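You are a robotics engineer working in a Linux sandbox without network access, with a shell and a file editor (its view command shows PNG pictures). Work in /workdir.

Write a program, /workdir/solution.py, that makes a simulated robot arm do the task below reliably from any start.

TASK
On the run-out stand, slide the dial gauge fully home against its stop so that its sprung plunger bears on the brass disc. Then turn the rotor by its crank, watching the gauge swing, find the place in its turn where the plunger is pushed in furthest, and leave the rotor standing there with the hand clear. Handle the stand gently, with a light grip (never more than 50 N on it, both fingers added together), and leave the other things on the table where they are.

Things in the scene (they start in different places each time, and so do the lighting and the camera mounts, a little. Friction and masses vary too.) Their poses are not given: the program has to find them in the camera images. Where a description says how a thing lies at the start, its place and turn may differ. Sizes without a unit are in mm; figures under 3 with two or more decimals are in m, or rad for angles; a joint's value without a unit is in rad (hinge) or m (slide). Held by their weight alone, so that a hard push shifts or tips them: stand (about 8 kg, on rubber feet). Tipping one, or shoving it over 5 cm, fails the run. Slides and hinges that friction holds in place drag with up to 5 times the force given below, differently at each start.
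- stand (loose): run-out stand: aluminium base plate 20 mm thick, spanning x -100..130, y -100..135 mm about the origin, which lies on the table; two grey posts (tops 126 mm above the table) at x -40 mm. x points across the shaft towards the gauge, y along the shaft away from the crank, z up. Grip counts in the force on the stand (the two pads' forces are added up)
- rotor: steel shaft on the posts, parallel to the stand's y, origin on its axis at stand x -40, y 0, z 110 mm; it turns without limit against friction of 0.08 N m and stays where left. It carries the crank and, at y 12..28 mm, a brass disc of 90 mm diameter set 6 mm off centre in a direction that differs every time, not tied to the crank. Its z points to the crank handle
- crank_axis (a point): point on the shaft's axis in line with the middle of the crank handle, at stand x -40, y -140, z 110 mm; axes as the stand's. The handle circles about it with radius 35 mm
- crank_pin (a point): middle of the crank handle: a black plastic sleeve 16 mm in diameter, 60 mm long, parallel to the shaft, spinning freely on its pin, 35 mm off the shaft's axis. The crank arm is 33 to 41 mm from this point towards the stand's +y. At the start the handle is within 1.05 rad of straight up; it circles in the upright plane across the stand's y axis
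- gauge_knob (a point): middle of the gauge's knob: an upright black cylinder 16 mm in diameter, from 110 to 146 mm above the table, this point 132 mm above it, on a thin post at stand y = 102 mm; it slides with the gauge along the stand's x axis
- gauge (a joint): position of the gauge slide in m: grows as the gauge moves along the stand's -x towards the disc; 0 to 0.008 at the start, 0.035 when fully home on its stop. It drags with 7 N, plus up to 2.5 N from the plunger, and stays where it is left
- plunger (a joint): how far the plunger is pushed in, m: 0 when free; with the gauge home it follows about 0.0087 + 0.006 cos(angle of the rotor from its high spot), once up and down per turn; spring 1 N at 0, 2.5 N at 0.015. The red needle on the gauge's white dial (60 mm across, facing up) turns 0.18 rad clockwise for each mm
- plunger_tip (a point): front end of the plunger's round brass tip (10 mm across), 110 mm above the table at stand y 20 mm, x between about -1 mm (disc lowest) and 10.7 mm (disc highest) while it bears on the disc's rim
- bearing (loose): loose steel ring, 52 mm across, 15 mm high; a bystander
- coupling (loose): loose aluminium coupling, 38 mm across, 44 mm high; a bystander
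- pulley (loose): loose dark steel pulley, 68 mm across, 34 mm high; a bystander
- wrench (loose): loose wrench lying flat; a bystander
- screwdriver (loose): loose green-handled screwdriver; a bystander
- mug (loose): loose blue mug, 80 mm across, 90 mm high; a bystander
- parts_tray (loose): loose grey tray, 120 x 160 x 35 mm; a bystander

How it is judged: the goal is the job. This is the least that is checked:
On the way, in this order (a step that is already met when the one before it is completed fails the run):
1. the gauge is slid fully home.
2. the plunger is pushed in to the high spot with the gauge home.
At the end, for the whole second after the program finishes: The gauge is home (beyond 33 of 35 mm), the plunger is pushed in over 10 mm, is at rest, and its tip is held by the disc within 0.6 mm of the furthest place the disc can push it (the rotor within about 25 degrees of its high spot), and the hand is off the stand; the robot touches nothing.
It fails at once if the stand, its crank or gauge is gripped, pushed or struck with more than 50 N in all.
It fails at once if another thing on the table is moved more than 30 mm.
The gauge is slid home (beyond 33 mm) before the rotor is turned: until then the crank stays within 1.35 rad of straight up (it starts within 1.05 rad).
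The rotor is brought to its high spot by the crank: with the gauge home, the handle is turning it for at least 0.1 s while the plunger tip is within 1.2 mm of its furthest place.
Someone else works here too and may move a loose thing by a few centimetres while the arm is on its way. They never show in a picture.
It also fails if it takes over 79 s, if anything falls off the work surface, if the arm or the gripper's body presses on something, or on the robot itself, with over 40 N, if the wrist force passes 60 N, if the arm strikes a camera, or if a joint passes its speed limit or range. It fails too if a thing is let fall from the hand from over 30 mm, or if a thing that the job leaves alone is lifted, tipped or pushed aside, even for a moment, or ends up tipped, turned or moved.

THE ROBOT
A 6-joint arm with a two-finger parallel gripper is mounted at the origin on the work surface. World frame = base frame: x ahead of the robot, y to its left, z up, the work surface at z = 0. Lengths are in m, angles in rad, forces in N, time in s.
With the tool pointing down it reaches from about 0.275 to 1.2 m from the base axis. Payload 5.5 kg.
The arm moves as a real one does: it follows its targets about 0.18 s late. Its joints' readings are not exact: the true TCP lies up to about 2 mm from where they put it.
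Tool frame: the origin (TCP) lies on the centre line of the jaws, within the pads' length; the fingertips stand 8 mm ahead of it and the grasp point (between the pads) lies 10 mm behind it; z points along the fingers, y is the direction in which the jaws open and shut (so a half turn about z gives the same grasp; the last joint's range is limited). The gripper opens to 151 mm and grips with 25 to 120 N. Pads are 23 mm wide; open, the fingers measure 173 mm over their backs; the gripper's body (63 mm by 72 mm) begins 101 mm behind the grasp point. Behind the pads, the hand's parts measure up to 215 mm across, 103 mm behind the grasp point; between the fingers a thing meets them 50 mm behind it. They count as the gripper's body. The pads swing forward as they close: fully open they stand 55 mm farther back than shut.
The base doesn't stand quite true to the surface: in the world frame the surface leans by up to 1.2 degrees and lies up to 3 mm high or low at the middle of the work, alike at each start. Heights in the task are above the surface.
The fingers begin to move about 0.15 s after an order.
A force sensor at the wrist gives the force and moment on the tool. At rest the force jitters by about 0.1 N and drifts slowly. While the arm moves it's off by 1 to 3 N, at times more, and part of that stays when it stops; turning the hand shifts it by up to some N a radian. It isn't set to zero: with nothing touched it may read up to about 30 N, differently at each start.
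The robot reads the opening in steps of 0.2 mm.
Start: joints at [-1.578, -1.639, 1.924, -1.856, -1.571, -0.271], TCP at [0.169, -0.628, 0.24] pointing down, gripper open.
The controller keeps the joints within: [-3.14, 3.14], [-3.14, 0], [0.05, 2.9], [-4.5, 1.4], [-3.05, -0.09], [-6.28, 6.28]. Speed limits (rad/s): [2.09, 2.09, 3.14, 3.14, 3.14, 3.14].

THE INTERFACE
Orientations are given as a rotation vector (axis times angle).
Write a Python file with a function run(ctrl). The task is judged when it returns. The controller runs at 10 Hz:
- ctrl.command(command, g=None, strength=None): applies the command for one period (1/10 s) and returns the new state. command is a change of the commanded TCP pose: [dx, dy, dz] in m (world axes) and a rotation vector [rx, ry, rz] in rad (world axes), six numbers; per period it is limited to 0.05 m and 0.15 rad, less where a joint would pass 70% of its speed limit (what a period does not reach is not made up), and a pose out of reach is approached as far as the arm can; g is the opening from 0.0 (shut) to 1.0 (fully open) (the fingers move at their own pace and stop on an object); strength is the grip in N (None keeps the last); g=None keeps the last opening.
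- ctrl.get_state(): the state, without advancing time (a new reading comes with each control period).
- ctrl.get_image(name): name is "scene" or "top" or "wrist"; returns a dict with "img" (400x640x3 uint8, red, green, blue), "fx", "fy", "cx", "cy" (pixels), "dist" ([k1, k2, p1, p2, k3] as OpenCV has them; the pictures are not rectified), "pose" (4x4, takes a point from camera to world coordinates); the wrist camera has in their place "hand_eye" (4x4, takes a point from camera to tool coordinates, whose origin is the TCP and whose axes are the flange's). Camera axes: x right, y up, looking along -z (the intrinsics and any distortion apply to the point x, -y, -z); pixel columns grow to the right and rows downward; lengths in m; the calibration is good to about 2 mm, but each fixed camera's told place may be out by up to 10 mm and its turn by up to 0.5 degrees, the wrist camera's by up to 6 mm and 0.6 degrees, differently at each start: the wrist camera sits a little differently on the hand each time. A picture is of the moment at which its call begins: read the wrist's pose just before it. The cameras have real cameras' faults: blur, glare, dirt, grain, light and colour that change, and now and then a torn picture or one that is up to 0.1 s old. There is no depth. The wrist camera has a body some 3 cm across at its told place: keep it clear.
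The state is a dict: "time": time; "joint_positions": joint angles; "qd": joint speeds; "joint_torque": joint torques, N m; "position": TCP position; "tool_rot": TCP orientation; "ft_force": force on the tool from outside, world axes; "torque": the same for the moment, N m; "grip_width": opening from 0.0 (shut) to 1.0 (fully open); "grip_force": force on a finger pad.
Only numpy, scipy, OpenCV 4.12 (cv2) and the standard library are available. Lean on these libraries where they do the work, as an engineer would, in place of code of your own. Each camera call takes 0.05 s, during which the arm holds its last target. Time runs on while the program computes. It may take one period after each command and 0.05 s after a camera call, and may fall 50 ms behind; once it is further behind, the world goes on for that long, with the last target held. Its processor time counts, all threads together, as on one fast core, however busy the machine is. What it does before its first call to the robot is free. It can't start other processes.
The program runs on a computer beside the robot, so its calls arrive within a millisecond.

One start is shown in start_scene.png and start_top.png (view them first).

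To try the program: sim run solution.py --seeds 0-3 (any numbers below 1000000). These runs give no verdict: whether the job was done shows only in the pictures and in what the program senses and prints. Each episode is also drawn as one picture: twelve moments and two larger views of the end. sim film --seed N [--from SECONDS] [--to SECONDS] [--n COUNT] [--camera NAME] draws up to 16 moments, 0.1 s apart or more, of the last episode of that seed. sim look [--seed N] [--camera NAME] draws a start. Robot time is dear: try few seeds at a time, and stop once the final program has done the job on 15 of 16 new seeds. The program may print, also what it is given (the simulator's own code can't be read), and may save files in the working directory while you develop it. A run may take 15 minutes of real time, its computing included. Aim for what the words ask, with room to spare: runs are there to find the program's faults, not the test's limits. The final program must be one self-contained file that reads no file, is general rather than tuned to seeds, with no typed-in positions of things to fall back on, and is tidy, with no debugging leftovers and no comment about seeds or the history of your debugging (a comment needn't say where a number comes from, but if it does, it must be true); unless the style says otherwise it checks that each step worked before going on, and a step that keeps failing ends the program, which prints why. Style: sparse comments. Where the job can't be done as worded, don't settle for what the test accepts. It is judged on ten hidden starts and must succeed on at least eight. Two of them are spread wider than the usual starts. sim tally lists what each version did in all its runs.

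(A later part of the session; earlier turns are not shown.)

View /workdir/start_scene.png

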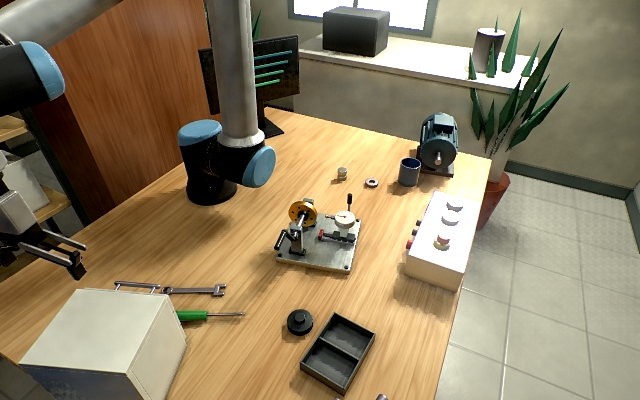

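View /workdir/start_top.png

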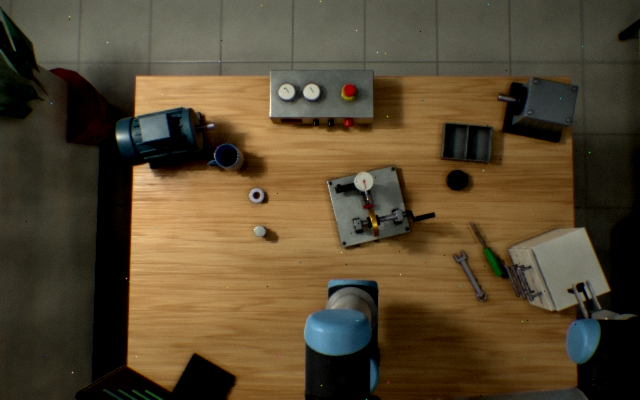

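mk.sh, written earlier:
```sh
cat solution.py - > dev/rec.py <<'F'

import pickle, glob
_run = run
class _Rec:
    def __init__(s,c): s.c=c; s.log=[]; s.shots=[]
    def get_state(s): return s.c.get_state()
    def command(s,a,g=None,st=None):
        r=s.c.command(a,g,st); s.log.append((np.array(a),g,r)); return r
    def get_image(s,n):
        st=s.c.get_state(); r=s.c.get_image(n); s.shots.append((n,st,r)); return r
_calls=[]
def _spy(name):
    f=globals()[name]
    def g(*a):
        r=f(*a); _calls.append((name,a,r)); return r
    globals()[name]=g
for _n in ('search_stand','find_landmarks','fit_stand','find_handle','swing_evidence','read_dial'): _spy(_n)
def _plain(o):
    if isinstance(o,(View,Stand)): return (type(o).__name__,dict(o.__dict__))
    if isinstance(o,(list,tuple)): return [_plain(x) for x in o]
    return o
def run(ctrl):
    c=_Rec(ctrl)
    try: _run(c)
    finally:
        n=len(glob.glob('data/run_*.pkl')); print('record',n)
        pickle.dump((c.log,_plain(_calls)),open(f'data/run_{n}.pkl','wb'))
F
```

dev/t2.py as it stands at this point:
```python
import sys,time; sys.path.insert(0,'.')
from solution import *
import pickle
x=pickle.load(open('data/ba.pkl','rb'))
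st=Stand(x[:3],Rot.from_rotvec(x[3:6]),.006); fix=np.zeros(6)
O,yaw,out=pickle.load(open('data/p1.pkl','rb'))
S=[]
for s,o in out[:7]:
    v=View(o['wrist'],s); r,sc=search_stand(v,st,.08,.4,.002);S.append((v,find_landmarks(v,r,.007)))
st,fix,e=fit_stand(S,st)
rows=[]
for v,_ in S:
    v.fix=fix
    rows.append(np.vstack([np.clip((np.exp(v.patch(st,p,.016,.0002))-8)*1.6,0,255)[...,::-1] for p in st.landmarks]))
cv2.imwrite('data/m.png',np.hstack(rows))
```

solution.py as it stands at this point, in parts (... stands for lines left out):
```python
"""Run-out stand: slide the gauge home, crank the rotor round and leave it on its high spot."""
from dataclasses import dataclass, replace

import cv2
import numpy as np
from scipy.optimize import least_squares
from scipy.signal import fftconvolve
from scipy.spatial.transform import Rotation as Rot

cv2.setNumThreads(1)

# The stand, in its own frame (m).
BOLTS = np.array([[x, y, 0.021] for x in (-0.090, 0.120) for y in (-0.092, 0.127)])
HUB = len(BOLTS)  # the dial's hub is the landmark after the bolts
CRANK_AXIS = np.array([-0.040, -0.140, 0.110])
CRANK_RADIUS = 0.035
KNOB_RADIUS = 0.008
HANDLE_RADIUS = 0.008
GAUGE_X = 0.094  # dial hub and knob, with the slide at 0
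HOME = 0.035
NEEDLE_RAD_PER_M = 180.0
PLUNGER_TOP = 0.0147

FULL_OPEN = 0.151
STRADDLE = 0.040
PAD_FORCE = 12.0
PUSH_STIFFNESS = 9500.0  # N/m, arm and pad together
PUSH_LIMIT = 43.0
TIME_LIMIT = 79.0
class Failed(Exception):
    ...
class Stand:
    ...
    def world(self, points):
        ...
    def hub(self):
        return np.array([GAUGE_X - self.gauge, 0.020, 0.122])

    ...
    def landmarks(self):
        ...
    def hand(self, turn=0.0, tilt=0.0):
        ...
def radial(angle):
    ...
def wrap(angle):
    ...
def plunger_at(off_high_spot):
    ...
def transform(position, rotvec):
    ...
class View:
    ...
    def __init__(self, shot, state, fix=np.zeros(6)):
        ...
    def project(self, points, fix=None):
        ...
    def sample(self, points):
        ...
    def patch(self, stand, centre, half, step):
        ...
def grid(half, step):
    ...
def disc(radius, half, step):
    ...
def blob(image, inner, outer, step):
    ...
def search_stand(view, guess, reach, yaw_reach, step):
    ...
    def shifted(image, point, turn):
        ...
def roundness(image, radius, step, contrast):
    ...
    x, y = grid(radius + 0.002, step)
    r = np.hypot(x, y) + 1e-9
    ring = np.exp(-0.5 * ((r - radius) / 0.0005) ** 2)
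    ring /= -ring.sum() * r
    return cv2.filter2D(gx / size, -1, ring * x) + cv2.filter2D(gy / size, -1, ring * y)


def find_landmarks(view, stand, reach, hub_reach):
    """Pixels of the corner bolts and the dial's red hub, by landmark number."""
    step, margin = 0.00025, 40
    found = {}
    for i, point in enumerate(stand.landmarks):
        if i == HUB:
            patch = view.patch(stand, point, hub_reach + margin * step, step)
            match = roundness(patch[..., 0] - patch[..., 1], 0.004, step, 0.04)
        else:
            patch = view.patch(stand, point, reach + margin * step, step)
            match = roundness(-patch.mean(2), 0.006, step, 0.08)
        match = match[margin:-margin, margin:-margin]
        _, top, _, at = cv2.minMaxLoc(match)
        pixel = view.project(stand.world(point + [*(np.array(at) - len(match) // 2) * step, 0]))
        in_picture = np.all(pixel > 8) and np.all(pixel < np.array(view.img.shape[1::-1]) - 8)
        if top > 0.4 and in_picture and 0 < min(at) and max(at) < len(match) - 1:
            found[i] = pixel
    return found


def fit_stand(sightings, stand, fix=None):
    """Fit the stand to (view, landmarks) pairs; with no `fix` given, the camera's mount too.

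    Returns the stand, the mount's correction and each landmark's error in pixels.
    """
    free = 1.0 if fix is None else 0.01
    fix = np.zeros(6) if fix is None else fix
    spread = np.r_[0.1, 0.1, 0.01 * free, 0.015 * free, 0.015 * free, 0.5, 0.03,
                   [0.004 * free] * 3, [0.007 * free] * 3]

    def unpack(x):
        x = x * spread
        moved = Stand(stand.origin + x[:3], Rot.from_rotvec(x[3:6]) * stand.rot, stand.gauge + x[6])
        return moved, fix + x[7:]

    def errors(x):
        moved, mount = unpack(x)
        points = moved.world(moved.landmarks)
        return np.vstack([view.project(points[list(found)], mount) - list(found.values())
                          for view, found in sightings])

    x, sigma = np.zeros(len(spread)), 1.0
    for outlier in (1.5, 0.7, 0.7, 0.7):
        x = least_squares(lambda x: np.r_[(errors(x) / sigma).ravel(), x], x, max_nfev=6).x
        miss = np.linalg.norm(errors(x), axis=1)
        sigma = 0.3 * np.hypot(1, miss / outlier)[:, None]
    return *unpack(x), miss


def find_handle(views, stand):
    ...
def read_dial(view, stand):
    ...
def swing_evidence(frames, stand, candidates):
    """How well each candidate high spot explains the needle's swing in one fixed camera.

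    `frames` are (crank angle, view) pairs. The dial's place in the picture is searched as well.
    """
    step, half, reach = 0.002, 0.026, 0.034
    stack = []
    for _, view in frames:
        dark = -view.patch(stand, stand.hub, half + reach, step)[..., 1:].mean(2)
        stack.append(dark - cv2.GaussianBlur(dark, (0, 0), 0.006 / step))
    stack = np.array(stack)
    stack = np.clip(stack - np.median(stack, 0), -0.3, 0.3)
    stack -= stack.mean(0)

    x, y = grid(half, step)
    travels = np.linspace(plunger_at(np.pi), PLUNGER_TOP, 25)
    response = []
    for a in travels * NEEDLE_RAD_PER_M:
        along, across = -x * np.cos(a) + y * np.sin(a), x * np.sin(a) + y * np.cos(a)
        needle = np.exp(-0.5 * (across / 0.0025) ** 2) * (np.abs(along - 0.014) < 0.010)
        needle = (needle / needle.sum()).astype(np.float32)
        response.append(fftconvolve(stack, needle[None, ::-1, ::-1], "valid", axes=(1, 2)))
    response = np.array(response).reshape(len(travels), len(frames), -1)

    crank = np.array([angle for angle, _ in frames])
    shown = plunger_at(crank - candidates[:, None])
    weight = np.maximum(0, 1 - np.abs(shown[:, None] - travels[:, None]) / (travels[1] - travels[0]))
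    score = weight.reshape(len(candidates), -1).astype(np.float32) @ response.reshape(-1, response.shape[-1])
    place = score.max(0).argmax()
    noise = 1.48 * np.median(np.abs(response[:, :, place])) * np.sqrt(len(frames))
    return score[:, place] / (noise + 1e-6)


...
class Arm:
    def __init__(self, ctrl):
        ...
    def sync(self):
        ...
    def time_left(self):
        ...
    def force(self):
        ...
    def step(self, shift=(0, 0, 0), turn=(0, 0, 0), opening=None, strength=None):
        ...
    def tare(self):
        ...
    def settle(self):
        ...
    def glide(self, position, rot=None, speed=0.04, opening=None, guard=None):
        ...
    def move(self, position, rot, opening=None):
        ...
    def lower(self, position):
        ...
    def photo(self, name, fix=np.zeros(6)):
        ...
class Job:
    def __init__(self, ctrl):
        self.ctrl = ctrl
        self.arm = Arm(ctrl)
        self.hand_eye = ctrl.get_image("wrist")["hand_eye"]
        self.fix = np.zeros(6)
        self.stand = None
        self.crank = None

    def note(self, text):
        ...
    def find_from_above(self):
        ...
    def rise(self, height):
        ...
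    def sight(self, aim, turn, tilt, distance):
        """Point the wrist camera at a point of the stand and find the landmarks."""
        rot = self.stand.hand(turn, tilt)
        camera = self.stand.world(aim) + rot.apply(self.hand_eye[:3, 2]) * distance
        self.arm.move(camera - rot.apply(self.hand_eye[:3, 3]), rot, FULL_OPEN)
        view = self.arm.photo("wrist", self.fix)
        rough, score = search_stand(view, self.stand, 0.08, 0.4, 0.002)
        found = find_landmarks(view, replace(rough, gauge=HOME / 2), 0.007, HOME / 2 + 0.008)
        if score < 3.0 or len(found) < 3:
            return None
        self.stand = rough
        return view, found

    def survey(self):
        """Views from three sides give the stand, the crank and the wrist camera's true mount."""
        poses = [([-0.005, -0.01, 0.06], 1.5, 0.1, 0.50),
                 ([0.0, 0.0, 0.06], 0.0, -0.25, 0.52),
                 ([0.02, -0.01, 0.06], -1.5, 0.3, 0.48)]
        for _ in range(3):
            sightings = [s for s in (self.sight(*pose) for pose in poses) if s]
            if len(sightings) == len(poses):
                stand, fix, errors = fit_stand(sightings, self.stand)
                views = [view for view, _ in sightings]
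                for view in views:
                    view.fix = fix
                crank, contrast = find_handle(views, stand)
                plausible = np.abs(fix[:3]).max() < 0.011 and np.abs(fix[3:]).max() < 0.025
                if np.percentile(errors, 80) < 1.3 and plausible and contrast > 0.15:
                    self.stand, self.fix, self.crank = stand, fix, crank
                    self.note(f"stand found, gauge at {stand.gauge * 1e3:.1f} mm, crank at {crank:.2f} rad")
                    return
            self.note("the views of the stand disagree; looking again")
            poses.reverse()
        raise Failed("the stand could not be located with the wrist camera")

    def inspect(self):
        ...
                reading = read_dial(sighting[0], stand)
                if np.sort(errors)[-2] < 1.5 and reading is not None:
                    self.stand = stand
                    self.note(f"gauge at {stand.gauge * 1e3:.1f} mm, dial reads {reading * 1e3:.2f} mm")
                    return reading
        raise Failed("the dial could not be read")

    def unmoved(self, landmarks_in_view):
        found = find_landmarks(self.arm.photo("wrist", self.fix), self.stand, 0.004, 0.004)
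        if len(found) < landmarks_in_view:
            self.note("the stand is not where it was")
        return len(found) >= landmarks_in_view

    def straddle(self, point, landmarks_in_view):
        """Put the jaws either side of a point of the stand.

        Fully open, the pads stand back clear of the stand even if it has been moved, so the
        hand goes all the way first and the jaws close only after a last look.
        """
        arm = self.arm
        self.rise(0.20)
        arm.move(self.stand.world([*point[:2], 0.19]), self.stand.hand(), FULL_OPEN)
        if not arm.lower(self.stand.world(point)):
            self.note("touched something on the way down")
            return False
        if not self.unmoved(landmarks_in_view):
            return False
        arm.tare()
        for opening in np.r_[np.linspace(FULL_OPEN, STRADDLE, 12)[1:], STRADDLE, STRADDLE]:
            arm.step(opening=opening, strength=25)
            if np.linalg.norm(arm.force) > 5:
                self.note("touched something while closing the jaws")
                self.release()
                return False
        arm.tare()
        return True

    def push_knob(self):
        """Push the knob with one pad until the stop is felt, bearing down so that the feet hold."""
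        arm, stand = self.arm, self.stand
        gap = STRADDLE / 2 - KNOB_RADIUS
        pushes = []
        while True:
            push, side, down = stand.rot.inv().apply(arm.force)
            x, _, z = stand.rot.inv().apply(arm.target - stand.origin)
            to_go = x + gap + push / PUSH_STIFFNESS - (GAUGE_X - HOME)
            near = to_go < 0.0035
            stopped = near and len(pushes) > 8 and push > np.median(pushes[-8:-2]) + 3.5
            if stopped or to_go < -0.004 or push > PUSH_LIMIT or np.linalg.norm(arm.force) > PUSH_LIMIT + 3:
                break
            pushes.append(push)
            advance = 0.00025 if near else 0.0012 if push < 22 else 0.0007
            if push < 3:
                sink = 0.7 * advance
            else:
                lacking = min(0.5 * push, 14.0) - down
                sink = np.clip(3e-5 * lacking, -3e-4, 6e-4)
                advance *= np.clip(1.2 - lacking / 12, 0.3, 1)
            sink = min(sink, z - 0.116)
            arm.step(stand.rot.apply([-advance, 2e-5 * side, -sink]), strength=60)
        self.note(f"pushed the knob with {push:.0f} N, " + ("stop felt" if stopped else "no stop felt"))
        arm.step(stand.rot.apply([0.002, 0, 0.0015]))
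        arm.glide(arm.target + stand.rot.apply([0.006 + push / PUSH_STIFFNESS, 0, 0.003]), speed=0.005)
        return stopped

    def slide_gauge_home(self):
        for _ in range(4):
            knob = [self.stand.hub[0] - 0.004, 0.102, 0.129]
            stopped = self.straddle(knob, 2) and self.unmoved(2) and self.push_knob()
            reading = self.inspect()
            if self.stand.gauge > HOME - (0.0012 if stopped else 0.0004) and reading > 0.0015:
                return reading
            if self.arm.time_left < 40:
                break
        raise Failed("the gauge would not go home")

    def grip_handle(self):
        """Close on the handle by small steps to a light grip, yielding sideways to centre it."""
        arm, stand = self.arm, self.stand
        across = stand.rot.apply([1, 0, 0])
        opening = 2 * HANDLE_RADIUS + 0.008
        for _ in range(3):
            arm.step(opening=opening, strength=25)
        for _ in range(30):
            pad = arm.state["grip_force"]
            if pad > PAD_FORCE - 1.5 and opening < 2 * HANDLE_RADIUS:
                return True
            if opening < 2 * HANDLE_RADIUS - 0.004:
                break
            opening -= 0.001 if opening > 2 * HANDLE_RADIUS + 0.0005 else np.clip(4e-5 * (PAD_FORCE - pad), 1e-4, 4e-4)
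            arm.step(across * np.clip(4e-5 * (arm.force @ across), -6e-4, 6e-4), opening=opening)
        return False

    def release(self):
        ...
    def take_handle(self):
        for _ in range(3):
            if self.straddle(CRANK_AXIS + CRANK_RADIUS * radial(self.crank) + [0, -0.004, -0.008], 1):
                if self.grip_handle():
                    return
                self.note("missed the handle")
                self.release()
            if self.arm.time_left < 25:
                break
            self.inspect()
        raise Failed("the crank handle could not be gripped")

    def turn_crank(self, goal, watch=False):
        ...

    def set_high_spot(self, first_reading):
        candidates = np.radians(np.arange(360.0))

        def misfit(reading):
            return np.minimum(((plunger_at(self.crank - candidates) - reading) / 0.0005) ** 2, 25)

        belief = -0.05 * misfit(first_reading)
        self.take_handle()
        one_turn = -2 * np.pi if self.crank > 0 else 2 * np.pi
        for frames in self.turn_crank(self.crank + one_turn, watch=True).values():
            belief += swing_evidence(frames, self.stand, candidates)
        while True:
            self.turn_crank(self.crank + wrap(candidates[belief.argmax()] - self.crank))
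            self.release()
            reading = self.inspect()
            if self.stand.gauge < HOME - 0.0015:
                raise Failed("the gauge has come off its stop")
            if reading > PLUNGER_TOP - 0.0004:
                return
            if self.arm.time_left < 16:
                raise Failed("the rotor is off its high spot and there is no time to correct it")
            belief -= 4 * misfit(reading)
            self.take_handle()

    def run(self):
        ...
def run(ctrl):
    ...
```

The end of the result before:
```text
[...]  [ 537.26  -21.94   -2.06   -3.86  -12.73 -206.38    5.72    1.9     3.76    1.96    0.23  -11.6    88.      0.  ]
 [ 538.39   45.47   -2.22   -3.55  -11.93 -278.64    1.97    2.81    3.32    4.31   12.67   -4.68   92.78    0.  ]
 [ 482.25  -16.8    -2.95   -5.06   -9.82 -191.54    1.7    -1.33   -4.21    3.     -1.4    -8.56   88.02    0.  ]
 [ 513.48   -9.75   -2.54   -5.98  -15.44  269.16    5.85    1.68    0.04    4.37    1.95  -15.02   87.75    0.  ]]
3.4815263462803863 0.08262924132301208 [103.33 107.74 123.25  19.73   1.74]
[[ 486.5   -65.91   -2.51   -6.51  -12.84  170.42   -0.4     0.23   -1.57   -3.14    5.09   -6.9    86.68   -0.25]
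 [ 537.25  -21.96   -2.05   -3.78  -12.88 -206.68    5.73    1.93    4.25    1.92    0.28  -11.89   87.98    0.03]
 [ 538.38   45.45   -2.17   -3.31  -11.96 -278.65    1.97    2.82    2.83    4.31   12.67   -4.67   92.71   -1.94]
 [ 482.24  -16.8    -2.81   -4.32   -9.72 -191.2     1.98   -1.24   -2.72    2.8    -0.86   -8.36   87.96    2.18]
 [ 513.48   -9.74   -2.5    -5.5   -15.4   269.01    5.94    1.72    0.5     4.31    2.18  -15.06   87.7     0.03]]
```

```bash
cd /workdir; python3 - <<'E'
s=open('/workdir/solution.py').read()
def rep(a,b):
    global s
    assert s.count(a)==1,a
    s=s.replace(a,b)
rep("[[x, y, 0.021] for x in (-0.090, 0.120) for y in (-0.092, 0.127)]","[[x, y, 0.022] for x in (-0.0884, 0.1184) for y in (-0.0903, 0.1253)]")
rep("0.020, 0.122]","0.020, 0.1233]")
rep("[0.007 * free] * 3","[0.010 * free] * 3")
open('/workdir/solution.py','w').write(s)
E
cat > dev/t4.py <<'E'
from dev.lib import *
import solution
ims=[];rng=np.random.default_rng(0)
src=open('solution.py').read().replace("found[i] = pixel","found[i] = round(top,2)").replace("top > 0.4","top > 0.2"); N={'__name__':'solution'}; exec(src,N)
for n in (817,841):
    c=load(n)[1]; F=[(a,r) for nm,a,r in c if nm=='fit_stand']
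    st,fix,e=fit_stand(F[0][0][0],F[0][0][1]); print(st.gauge,fix*1e3,e)
    for a,r in F[1:]:
        s2,_,e=fit_stand(a[0],replace(st,origin=np.r_[r[0].origin[:2],st.origin[2]]),fix); a[0][0][0].fix=fix; print('  ',s2.gauge,e,read_dial(a[0][0][0],s2))
    for nm,a,r in c:
        if nm=='find_landmarks' and a[2]==.004:
            fp=[]
            for k in range(60):
                an=rng.uniform(0,6.3); d=rng.uniform(.012,.04)
                fp.append(max([0]+list(N['find_landmarks'](a[0],replace(a[1],origin=a[1].origin+[d*np.cos(an),d*np.sin(an),0]),.004,.004).values())))
            print(N['find_landmarks'](*a),np.sort(fp)[-6:]); ims.append(a[0].img[...,::-1])
ims+=ims[:2]
cv2.imwrite('data/m.png',np.vstack([np.hstack(ims[i*3:i*3+3]) for i in range(3)]))
E
python3 -m dev.t4
```

View /workdir/data/m.png

```text
0.007533167226728418 [-0.49  0.49 -1.67 -3.75  4.91 -7.16] [0.18 0.09 0.26 0.17 0.14 0.07 0.08 0.29 0.36 0.32 0.09 0.39 0.1 ]
   0.007396143059502258 [0.07 0.39 0.47 0.09 0.2 ] -2.777777777777626e-05
   0.03598856493454371 [0.08 0.08 0.15 0.23 0.02] 0.007250000000000007
   0.036230035900992906 [0.17 0.07 0.23 0.17 0.09] 0.014722222222222239
{} [0.21 0.23 0.34 0.66 0.66 0.66]
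{3: 0.64, 4: 0.73} [0.21 0.23 0.24 0.24 0.24 0.25]
{3: 0.51, 4: 0.78} [0.34 0.34 0.35 0.36 0.43 0.43]
{0: 0.72, 2: 0.5} [0.24 0.26 0.26 0.26 0.26 0.27]
0.006381265948813059 [ 1.31 -1.11 -3.77  2.35 -2.4  -1.56] [0.13 0.08 0.07 0.31 0.09 0.09 0.14 0.14 0.38 0.29 0.06 0.43 0.06]
   0.0361899201676283 [0.3  0.17 0.23 0.4  0.18] 0.0047777777777777836
   0.03678794436722841 [0.18 0.06 0.15 0.47 0.27] 0.014722222222222239
{1: 0.58, 3: 0.71} [0.36 0.39 0.39 0.39 0.42 0.5 ]
{1: 0.55, 3: 0.62} [0.34 0.34 0.34 0.36 0.37 0.39]
{0: 0.83, 2: 0.48} [0.34 0.34 0.37 0.4  0.4  0.44]
```

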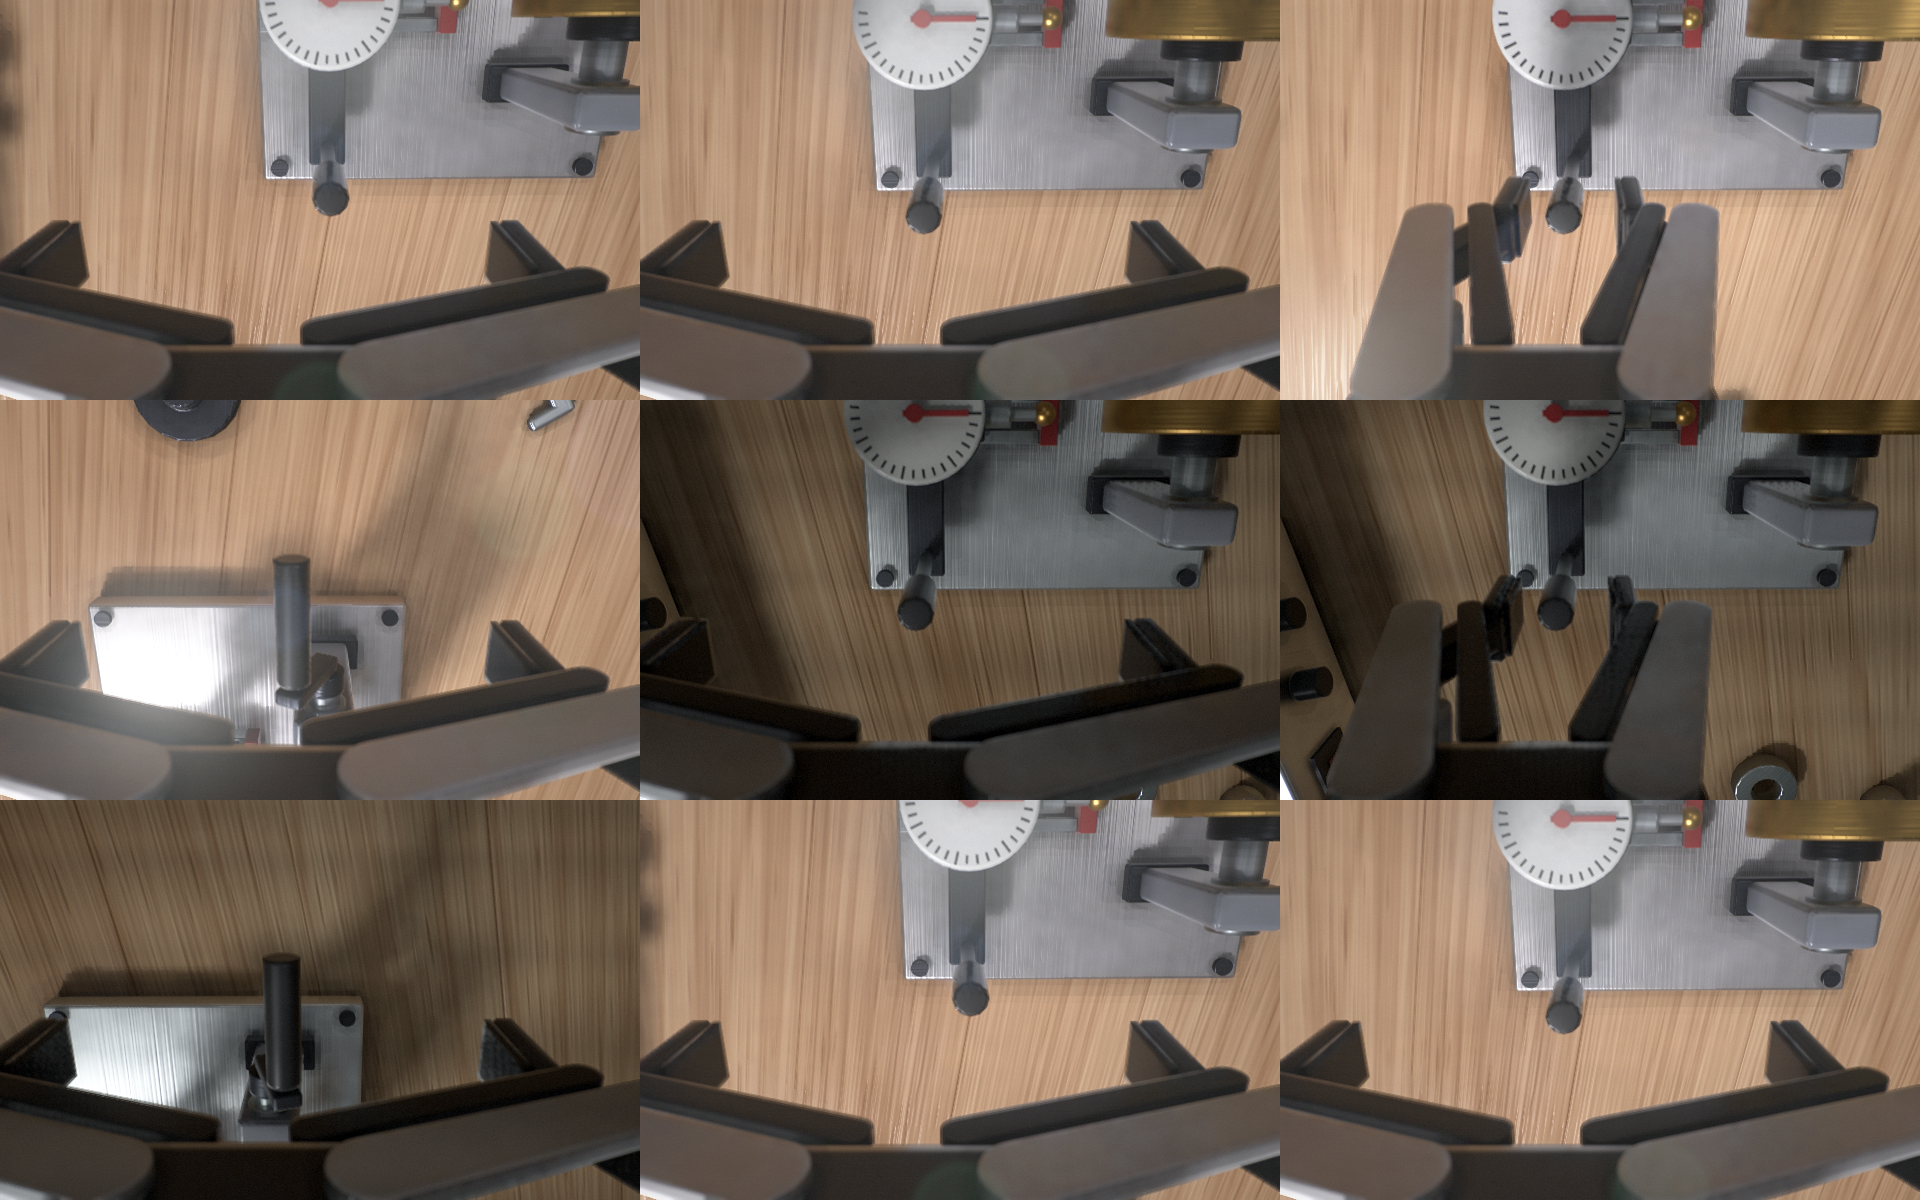

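```bash
cd /workdir; python3 - <<'E'
s=open('/workdir/solution.py').read()
def rep(a,b):
    global s
    assert s.count(a)==1,a
    s=s.replace(a,b)
rep("GAUGE_X = 0.094 ","GAUGE_X = 0.0928 ")
rep("reach, hub_reach):","reach, hub_reach, least=0.4):")
rep("top > 0.4","top > least")
a=s.index("    def unmoved"); b=s.index("    def straddle")
s=s[:a]+'''    def unmoved(self):
        """Is a landmark where it should be? A doubt that an overhead look dispelled is not raised again."""
        if find_landmarks(self.arm.photo("wrist", self.fix), self.stand, 0.006, 0.006, least=0.48):
            return True
        if any(np.linalg.norm(self.stand.origin - origin) < 0.003 for origin in self.doubted):
            return True
        self.doubted.append(self.stand.origin)
        self.note("the stand is not where it was")
        return False

'''+s[b:]
rep("def straddle(self, point, landmarks_in_view)","def straddle(self, point)")
rep("self.unmoved(landmarks_in_view)","self.unmoved()")
rep("self.straddle(knob, 2) and self.unmoved(2)","self.straddle(knob) and self.unmoved()")
rep("-0.008], 1):","-0.008]):")
rep("        self.crank = None\n","        self.crank = None\n        self.doubted = []\n")
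rep('''                 ([0.0, 0.0, 0.06], 0.0, -0.25, 0.52),
                 ([0.02, -0.01, 0.06], -1.5, 0.3, 0.48)]
        for _ in range(3):''','''                 ([0.015, 0.0, 0.06], 0.0, 0.0, 0.50),
                 ([0.025, -0.01, 0.06], -1.5, 0.36, 0.48)]
        for views_needed in (3, 2, 2):''')
rep("if len(sightings) == len(poses):","if len(sightings) >= views_needed:")
rep("np.abs(fix[:3]).max() < 0.011 and np.abs(fix[3:]).max() < 0.025","np.abs(fix[:3]).max() < 0.013 and np.abs(fix[3:]).max() < 0.035")
rep("min(0.5 * push, 14.0)","min(0.5 * push, 16.0)")
rep("PLUNGER_TOP - 0.0004","PLUNGER_TOP - 0.00035")
rep('''            opening -= 0.001 if opening > 2 * HANDLE_RADIUS + 0.0005 else np.clip(4e-5 * (PAD_FORCE - pad), 1e-4, 4e-4)
''','''            clear = opening > 2 * HANDLE_RADIUS + 0.0005
            opening -= 0.001 if clear else np.clip(4e-5 * (PAD_FORCE - pad), 1e-4, 4e-4)
''')
open('/workdir/solution.py','w').write(s)
s=open('dev/mk.sh').read().replace("def g(*a):","def g(*a,**k):").replace("r=f(*a)","r=f(*a,**k)");open('dev/mk.sh','w').write(s)
E
sh dev/mk.sh; sim run dev/rec.py --seeds 8-11
```

```text
seed 8: ran (52.94 s, 0.64 s of it while the program computed)
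  peaks (forces smoothed over 0.04 s; joint_speed as a share of its limit): {'wrist_N': 19.26, 'joint_speed': 0.46}; upsets: ['stand was moved 16 mm at 11.0 s']
  printed:
      7.9 s  stand found, gauge at 3.0 mm, crank at 0.73 rad
     11.5 s  the stand is not where it was
     13.5 s  gauge at 3.0 mm, dial reads -0.06 mm
     24.1 s  pushed the knob with 19 N, stop felt
     26.4 s  gauge at 34.7 mm, dial reads 3.33 mm
     51.0 s  gauge at 35.2 mm, dial reads 14.75 mm
     51.0 s  done: the rotor stands on its high spot
    record 1
seed 9: ran (50.68 s, 0.57 s of it while the program computed)
  peaks (forces smoothed over 0.04 s; joint_speed as a share of its limit): {'wrist_N': 19.77, 'joint_speed': 0.48}; upsets: ['stand was moved 22 mm at 10.6 s']
  printed:
      7.6 s  stand found, gauge at 6.2 mm, crank at 0.42 rad
     11.2 s  the stand is not where it was
     13.2 s  gauge at 6.4 mm, dial reads -0.06 mm
     23.1 s  pushed the knob with 19 N, stop felt
     25.4 s  gauge at 34.8 mm, dial reads 7.17 mm
     48.7 s  gauge at 35.1 mm, dial reads 14.67 mm
     48.7 s  done: the rotor stands on its high spot
    record 483
seed 10: ran (46.54 s, 0.44 s of it while the program computed)
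  peaks (forces smoothed over 0.04 s; joint_speed as a share of its limit): {'wrist_N': 19.27, 'joint_speed': 0.45}
  printed:
      7.7 s  stand found, gauge at 4.9 mm, crank at 0.02 rad
     18.4 s  pushed the knob with 18 N, stop felt
     20.7 s  gauge at 34.6 mm, dial reads 4.39 mm
     44.7 s  gauge at 35.0 mm, dial reads 14.69 mm
     44.7 s  done: the rotor stands on its high spot
    record 249
seed 11: ran (47.92 s, 0.52 s of it while the program computed)
  peaks (forces smoothed over 0.04 s; joint_speed as a share of its limit): {'wrist_N': 17.94, 'joint_speed': 0.45}
  printed:
      7.8 s  stand found, gauge at -0.3 mm, crank at -0.72 rad
     18.9 s  pushed the knob with 17 N, stop felt
     21.1 s  gauge at 34.7 mm, dial reads 2.97 mm
     46.1 s  gauge at 34.6 mm, dial reads 14.64 mm
     46.1 s  done: the rotor stands on its high spot
    record 475
seed 8 drawn, picture: /workdir/pics/film_15_8.png
seed 9 drawn, picture: /workdir/pics/film_15_9.png
seed 10 drawn, picture: /workdir/pics/film_15_10.png
seed 11 drawn, picture: /workdir/pics/film_15_11.png
4 run
```

```bash
cd /workdir; cat >> dev/lib.py <<'E'
def loads(n):
    log,calls=load(n); T=np.array([s['time'] for _,_,s in log]); F=np.array([s['ft_force'] for _,_,s in log]); G=np.array([s['grip_force'] for _,_,s in log]); W=np.array([s['grip_width']*151 for _,_,s in log]);Q=np.array([s['joint_positions'] for _,_,s in log])
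    i=np.where((W<18)&(G>.5))[0]
    if len(i):
        f=np.linalg.norm(F[i]-F[i[0]-4],axis=1); print(n,'crank: pad',G[i].max().round(1),'net',f.max().round(1),'2pad+net',(2*G[i]+f).max().round(1),'swing',[(int(r.argmax()),round(float(r.max()))) for nm,a,r in calls if nm=='swing_evidence'],'handle',[round(float(r[1]),2) for nm,a,r in calls if nm=='find_handle'],'search min',round(min(r[1] for nm,a,r in calls if nm=='search_stand'),1),'q',Q.min(0)[1:3],Q.max(0)[1:3])
E
python3 -c "
from dev.lib import *
for n in (1,483,249,475): summary(n)
for n in (1,483,249,475): loads(n)"
```

```text
== run 1
 search [532. 100.   0.] 0.183 9.6
 search [528.57 107.5    0.  ] 0.171 8.5 found [0, 1, 2, 3, 4]
 search [534.49 108.52   0.  ] 0.183 7.4 found [0, 1, 2, 3, 4]
 search [534.85 106.56   0.  ] 0.171 8.6 found [0, 1, 2, 3, 4]
 fit [532.34 105.91  -1.85] [ -4.59  -9.75 173.97] 2.97 [ 4.5   0.8  -0.27  3.64  7.54 -4.46] [0.25 0.09 0.12 0.09 0.11 0.12 0.23 0.32 0.04 0.21 0.2  0.05 0.11 0.19 0.05]
 handle [0.73 0.68]
 found []
 search [542.43 117.84  -1.79] 0.174 7.5 found [0, 1, 2, 3, 4]
 fit [541.74 118.96  -1.78] [ -4.58  -9.75 175.36] 2.99 [ 4.5   0.8  -0.27  3.65  7.54 -4.46] [0.19 0.14 0.16 0.16 0.12]
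 found [1, 3, 4]
 found [1, 3, 4]
 search [541.74 118.96  -1.78] 0.175 7.2 found [0, 1, 2, 3, 4]
 fit [541.68 118.87  -1.76] [ -4.58  -9.75 174.4 ] 34.69 [ 4.5   0.8  -0.27  3.65  7.54 -4.46] [0.09 0.2  0.19 0.16 0.15]
 found [0, 2]
 swing 193 14.1
 swing 314 6.1
 search [541.68 118.87  -1.76] 0.174 7.2 found [0, 1, 2, 3, 4]
 fit [541.6  118.89  -1.75] [ -4.58  -9.75 174.3 ] 35.18 [ 4.5   0.8  -0.27  3.64  7.54 -4.47] [0.19 0.07 0.09 0.2  0.03]
== run 483
 search [496. -60.   0.] 0.158 8.9
 search [489.05 -67.19   0.  ] 0.171 7.5 found [0, 1, 2, 3, 4]
 search [483.47 -70.18   0.  ] 0.171 6.8 found [0, 1, 2, 3, 4]
 search [484.42 -63.93   0.  ] 0.171 8.5 found [0, 1, 2, 3, 4]
 fit [486.35 -65.9   -2.24] [ -4.25  -9.8  170.9 ] 6.22 [ 0.    1.03 -1.69 -5.06  5.78 -6.97] [0.29 0.09 0.31 0.1  0.01 0.26 0.24 0.31 0.13 0.05 0.16 0.21 0.17 0.23 0.11]
 handle [0.42 0.65]
 found []
 search [468.   -77.19  -2.39] 0.171 7.1 found [0, 1, 2, 3, 4]
 fit [467.53 -76.67  -2.38] [ -4.25  -9.8  171.48] 6.36 [ 0.    1.04 -1.7  -5.06  5.78 -6.97] [0.1  0.46 0.21 0.15 0.12]
 found [1, 3, 4]
 found [1, 3, 4]
 search [467.53 -76.67  -2.38] 0.171 6.9 found [0, 1, 2, 3, 4]
 fit [467.52 -76.65  -2.38] [ -4.25  -9.8  170.84] 34.76 [ 0.    1.03 -1.69 -5.06  5.78 -6.97] [0.21 0.1  0.23 0.1  0.02]
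 found [0, 2]
 swing 125 14.5
 swing 124 15.7
 search [467.52 -76.65  -2.38] 0.171 7.0 found [0, 1, 2, 3, 4]
 fit [467.6  -76.7   -2.36] [ -4.25  -9.8  170.84] 35.07 [ 0.    1.04 -1.7  -5.06  5.78 -6.97] [0.09 0.07 0.3  0.08 0.06]
== run 249
 search [532. -16.   0.] -0.217 9.4
 search [536.34 -14.91   0.  ] -0.192 8.5 found [0, 1, 2, 3, 4]
 search [543.43 -20.36   0.  ] -0.192 7.7 found [0, 1, 2, 3, 4]
 search [539.94 -27.83   0.  ] -0.192 8.6 found [0, 1, 2, 3, 4]
 fit [537.24 -22.    -1.22] [  -1.36  -13.28 -200.4 ] 4.87 [ 5.26  2.2   4.54  1.17 -0.93 -5.62] [0.1  0.19 0.02 0.05 0.01 0.39 0.18 0.31 0.11 0.02 0.36 0.29 0.16 0.11 0.1 ]
 handle [0.02 0.63]
 found [1, 3, 4]
 found [1, 3, 4]
 search [537.24 -22.    -1.22] -0.2 8.0 found [0, 1, 2, 3, 4]
 fit [537.52 -22.36  -1.23] [  -1.35  -13.28 -200.62] 34.59 [ 5.26  2.2   4.55  1.17 -0.93 -5.62] [0.09 0.21 0.37 0.13 0.22]
 found [0, 2]
 swing 226 15.2
 swing 226 15.7
 search [537.52 -22.36  -1.23] -0.201 7.7 found [0, 1, 2, 3, 4]
 fit [537.57 -22.34  -1.25] [  -1.35  -13.28 -200.39] 35.04 [ 5.26  2.2   4.55  1.17 -0.93 -5.62] [0.07 0.29 0.23 0.04 0.04]
== run 475
 search [524.  44.   0.] -0.267 7.2
 search [531.72  41.89   0.  ] -0.267 8.4 found [0, 1, 2, 3, 4]
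 search [534.35  51.54   0.  ] -0.279 6.8 found [0, 1, 2, 3, 4]
 search [543.96  48.78   0.  ] -0.279 8.5 found [0, 1, 2, 3, 4]
 fit [538.4   45.38  -1.77] [  -1.53  -13.76 -277.53] -0.28 [ 1.68  3.1   3.87  3.73 12.01 -3.1 ] [0.32 0.07 0.14 0.16 0.08 7.92 0.32 0.23 0.04 0.06 0.16 0.08 0.19 3.59 0.17]
 handle [-0.72  0.83]
 found [1, 3, 4]
 found [1, 3, 4]
 search [539.23  40.98  -1.74] -0.265 7.1 found [0, 1, 2, 3, 4]
 fit [538.7   45.03  -1.73] [  -1.69  -13.74 -276.39] 34.66 [ 1.68  3.1   3.87  3.73 12.01 -3.1 ] [7.8  0.1  0.26 0.15 0.13]
 found [0]
 swing 125 14.4
 swing 124 17.2
 search [538.7   45.03  -1.73] -0.276 7.5 found [0, 1, 2, 3, 4]
 fit [538.56  45.09  -1.72] [  -1.71  -13.74 -277.18] 34.63 [ 1.68  3.1   3.87  3.73 12.01 -3.1 ] [0.1  0.09 0.19 0.07 0.32]
1 crank: pad 13.2 net 6.6 2pad+net 31.4 swing [(193, 14), (314, 6)] handle [0.68] search min 7.2 q [-2.08  1.65] [-1.52  2.37]
483 crank: pad 13.4 net 7.4 2pad+net 33.6 swing [(125, 15), (124, 16)] handle [0.65] search min 6.8 q [-2.02  1.76] [-1.62  2.39]
249 crank: pad 13.9 net 10.7 2pad+net 38.4 swing [(226, 15), (226, 16)] handle [0.63] search min 7.7 q [-2.    1.66] [-1.52  2.42]
475 crank: pad 13.3 net 6.2 2pad+net 32.3 swing [(125, 14), (124, 17)] handle [0.83] search min 6.8 q [-2.05  1.68] [-1.55  2.46]
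```

```bash
cd /workdir; python3 -c "
from dev.lib import *
trace(249,26,43,4)
rows=[]
for n in (1,249,475):
  for nm,a,r in load(n)[1]:
    if nm=='swing_evidence':
      print(r[::15].round(1))
      rows.append(np.hstack([np.clip(np.exp(v.patch(a[1],a[1].hub,.06,.001))-8,0,255)[...,::-1] for _,v in a[0][::3]][:13]).astype('u1'))
cv2.imwrite('data/m.png',np.vstack(rows))"
```

View /workdir/data/m.png

```text
26.38 [ -39.23 -144.28  136.89] [0. 0. 0.] 18.1 1.1
26.77 [ -39.51 -144.3   136.89] [ 0.68 -0.54 -0.03] 15.4 7.4
27.32 [ -41.23 -144.3   137.02] [ 4.65  0.52 -1.28] 15.1 12.6
27.93 [ -51.17 -144.32  135.47] [3.4  3.03 5.89] 15.1 13.5
28.52 [ -61.85 -144.29  130.19] [-1.1   3.12  9.59] 15.1 13.9
29.12 [ -70.42 -144.14  121.63] [-0.72  1.72  5.26] 15.1 13.4
29.73 [ -75.38 -144.05  110.84] [-0.96  0.81  3.83] 15.1 13.2
30.32 [ -76.37 -144.     99.02] [-0.71  0.82  3.11] 15.1 13.1
30.93 [ -73.44 -143.97   87.53] [-2.11  0.07  2.05] 15.1 13.0
31.52 [ -66.81 -144.01   77.79] [-2.77 -1.88  0.26] 15.1 12.9
32.12 [ -57.4  -144.09   70.84] [-2.78 -2.28 -1.87] 15.1 12.7
32.73 [ -46.18 -144.21   67.44] [-2.15 -2.87 -3.65] 15.1 12.4
33.33 [ -34.51 -144.27   67.89] [-0.3  -3.11 -7.24] 15.1 12.2
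33.92 [ -23.29 -144.38   72.37] [ 2.89 -2.16 -7.28] 15.1 12.3
34.52 [ -14.29 -144.51   80.27] [ 2.68 -1.55 -4.64] 15.1 12.5
35.12 [  -8.57 -144.59   90.73] [ 3.   -1.08 -4.09] 15.1 12.6
35.73 [  -6.73 -144.63  102.49] [ 3.7   0.04 -3.03] 15.1 12.7
36.33 [  -8.98 -144.62  114.07] [ 4.28  0.18 -2.01] 15.1 12.8
36.92 [ -14.9  -144.59  124.3 ] [ 4.94  1.24 -1.11] 15.1 12.9
37.52 [ -23.84 -144.49  131.93] [5.57 2.17 0.09] 15.1 13.1
38.12 [ -34.76 -144.44  136.13] [5.16 2.5  1.56] 15.1 13.2
38.73 [ -40.1  -144.42  136.89] [4.84 1.89 1.2 ] 15.1 13.2
39.23 [ -41.65 -144.38  136.99] [4.74 1.62 1.14] 15.1 13.2
39.63 [ -51.05 -144.33  135.59] [3.19 2.52 4.51] 15.1 13.6
40.03 [ -61.68 -144.22  130.52] [1.72 2.55 5.4 ] 15.1 13.7
40.43 [ -70.1  -144.14  122.31] [1.87 2.   4.29] 15.1 13.5
40.83 [ -75.25 -144.08  111.74] [1.15 1.95 4.03] 15.1 13.5
41.23 [ -76.59 -143.97  100.07] [0.45 0.96 3.22] 15.1 13.4
41.63 [ -74.03 -143.95   88.66] [-0.31  0.16  2.29] 15.1 13.4
42.03 [ -68.81 -144.01   79.89] [-0.31 -0.18  2.39] 15.1 13.3
42.43 [ -67.45 -144.04   78.29] [ 0.13 -0.19  2.12] 15.1 13.3
42.83 [ -67.5  -143.93   78.7 ] [ 2.21  0.02 -1.15] 69.5 0.0
[-2.9 -3.  -3.  -2.8 -2.7 -2.7 -2.5 -2.2 -1.9 -1.3  0.1  3.5 10.1 13.9  8.   2.8  0.4 -0.4 -1.  -1.8 -2.3 -2.6 -2.8 -2.8]
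[ 3.   2.7  2.7  2.6  2.4  1.8  1.  -0.  -1.4 -2.2 -3.7 -5.7 -6.2 -5.6 -5.2 -4.5 -3.5 -2.  -0.   2.7  5.4  6.1  5.3  4.1]
[-2.6 -2.8 -2.8 -2.9 -2.8 -2.8 -2.7 -2.4 -1.5 -1.1 -1.2 -1.   0.   2.8  8.8 15.1  9.9  2.8 -0.4 -1.8 -2.5 -2.7 -2.6 -2.6]
[-2.6 -2.5 -2.6 -2.8 -2.8 -2.5 -2.6 -2.5 -1.8 -1.1 -1.1 -0.5  0.2  2.1  8.  15.7  9.   2.  -0.2 -1.2 -2.2 -2.7 -2.7 -2.5]
[-2.9 -2.4 -2.1 -2.  -1.6 -0.7  1.5  6.5 13.7 11.3  4.5  1.2 -0.5 -1.5 -1.9 -2.3 -2.3 -2.3 -3.  -2.7 -2.4 -2.9 -2.7 -2.6]
[-2.7 -2.5 -2.2 -2.1 -2.2 -1.5  1.   7.2 16.3 13.2  4.7  0.8 -1.1 -2.  -2.1 -2.4 -2.6 -2.7 -2.9 -2.9 -2.8 -2.8 -2.8 -2.8]
```

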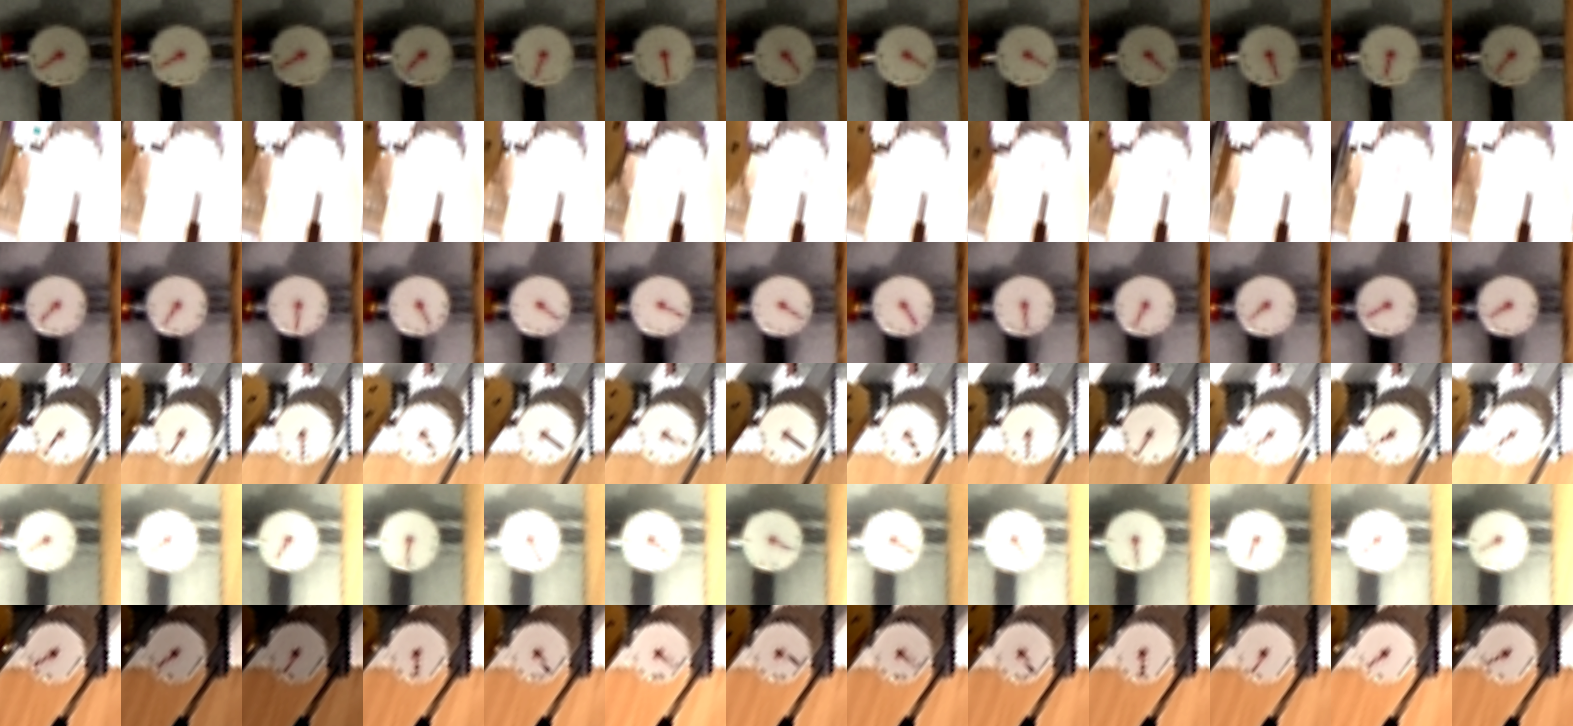

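```bash
cd /workdir; python3 - <<'E'
s=open('/workdir/solution.py').read()
def rep(a,b):
    global s
    assert s.count(a)==1,a
    s=s.replace(a,b)
rep("from scipy.optimize","from scipy.ndimage import gaussian_filter1d\nfrom scipy.optimize")
rep('''    score = weight.reshape(len(candidates), -1).astype(np.float32) @ response.reshape(-1, response.shape[-1])
''','''    # The needle gives a sharp peak; the moving arm and disc give only broad humps.
    weight -= gaussian_filter1d(weight, len(candidates) / 12, axis=0, mode="wrap")
    weight = weight.reshape(len(candidates), -1).astype(np.float32)
    score = weight @ response.reshape(-1, response.shape[-1])
''')
rep('''        belief = -0.05 * misfit(first_reading)''','''        belief = -0.1 * misfit(first_reading)''')
rep('''        for frames in self.turn_crank(self.crank + one_turn, watch=True).values():
            belief += swing_evidence(frames, self.stand, candidates)
''','''        for name, frames in self.turn_crank(self.crank + one_turn, watch=True).items():
            evidence = swing_evidence(frames, self.stand, candidates)
            if evidence.max() > 4.5:
                belief += evidence
                self.note(f"{name} camera: needle peaks at crank {evidence.argmax()} deg")
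            else:
                self.note(f"{name} camera: needle not seen")
''')
open('/workdir/solution.py','w').write(s)
E
python3 -c "
from dev.lib import *
for n in (1,483,249,475,817,841):
  for nm,a,r in load(n)[1]:
    if nm=='swing_evidence':
      r=swing_evidence(*a); far=replace(a[1],origin=a[1].origin+a[1].rot.apply([-.06,-.05,0])); print(n,r.argmax(),r.max().round(1),'decoy',swing_evidence(a[0],far,a[2]).max().round(1))
"
(cat solution.py; echo "
def swing_evidence(frames, stand, candidates): return 0*candidates") > dev/blind.py; sim run dev/blind.py --seeds 16-17
```

```text
1 192 7.4 decoy 2.1
1 306 2.2 decoy 2.5
483 125 8.4 decoy 4.1
483 124 9.1 decoy 3.9
249 226 8.3 decoy 2.3
249 226 9.2 decoy 2.7
475 125 7.8 decoy 1.7
475 124 9.7 decoy 2.1
817 124 8.5 decoy 4.7
817 124 9.0 decoy 2.7
841 215 8.0 decoy 1.6
841 216 8.3 decoy 1.7
seed 16: ran (51.35 s, 0.35 s of it while the program computed)
  peaks (forces smoothed over 0.04 s; joint_speed as a share of its limit): {'wrist_N': 18.44, 'joint_speed': 0.46}; upsets: ['stand was moved 20 mm at 8.5 s']
  printed:
      7.5 s  stand found, gauge at 6.4 mm, crank at 0.23 rad
     11.1 s  the stand is not where it was
     13.1 s  gauge at 6.8 mm, dial reads -0.11 mm
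     23.3 s  pushed the knob with 18 N, stop felt
     25.6 s  gauge at 34.9 mm, dial reads 4.53 mm
     43.8 s  top camera: needle not seen
     43.8 s  scene camera: needle not seen
     49.6 s  gauge at 34.9 mm, dial reads 14.69 mm
     49.6 s  done: the rotor stands on its high spot
seed 17: ran (58.64 s, 0.34 s of it while the program computed)
  peaks (forces smoothed over 0.04 s; joint_speed as a share of its limit): {'wrist_N': 18.66, 'joint_speed': 0.47}
  printed:
      7.5 s  stand found, gauge at 2.8 mm, crank at -0.59 rad
     18.6 s  pushed the knob with 18 N, stop felt
     20.9 s  gauge at 34.7 mm, dial reads 4.42 mm
     39.3 s  top camera: needle not seen
     39.3 s  scene camera: needle not seen
     45.0 s  gauge at 35.0 mm, dial reads 7.53 mm
     56.9 s  gauge at 35.2 mm, dial reads 14.75 mm
     56.9 s  done: the rotor stands on its high spot
seed 16 drawn, picture: /workdir/pics/film_17_16.png
seed 17 drawn, picture: /workdir/pics/film_17_17.png
2 run
```

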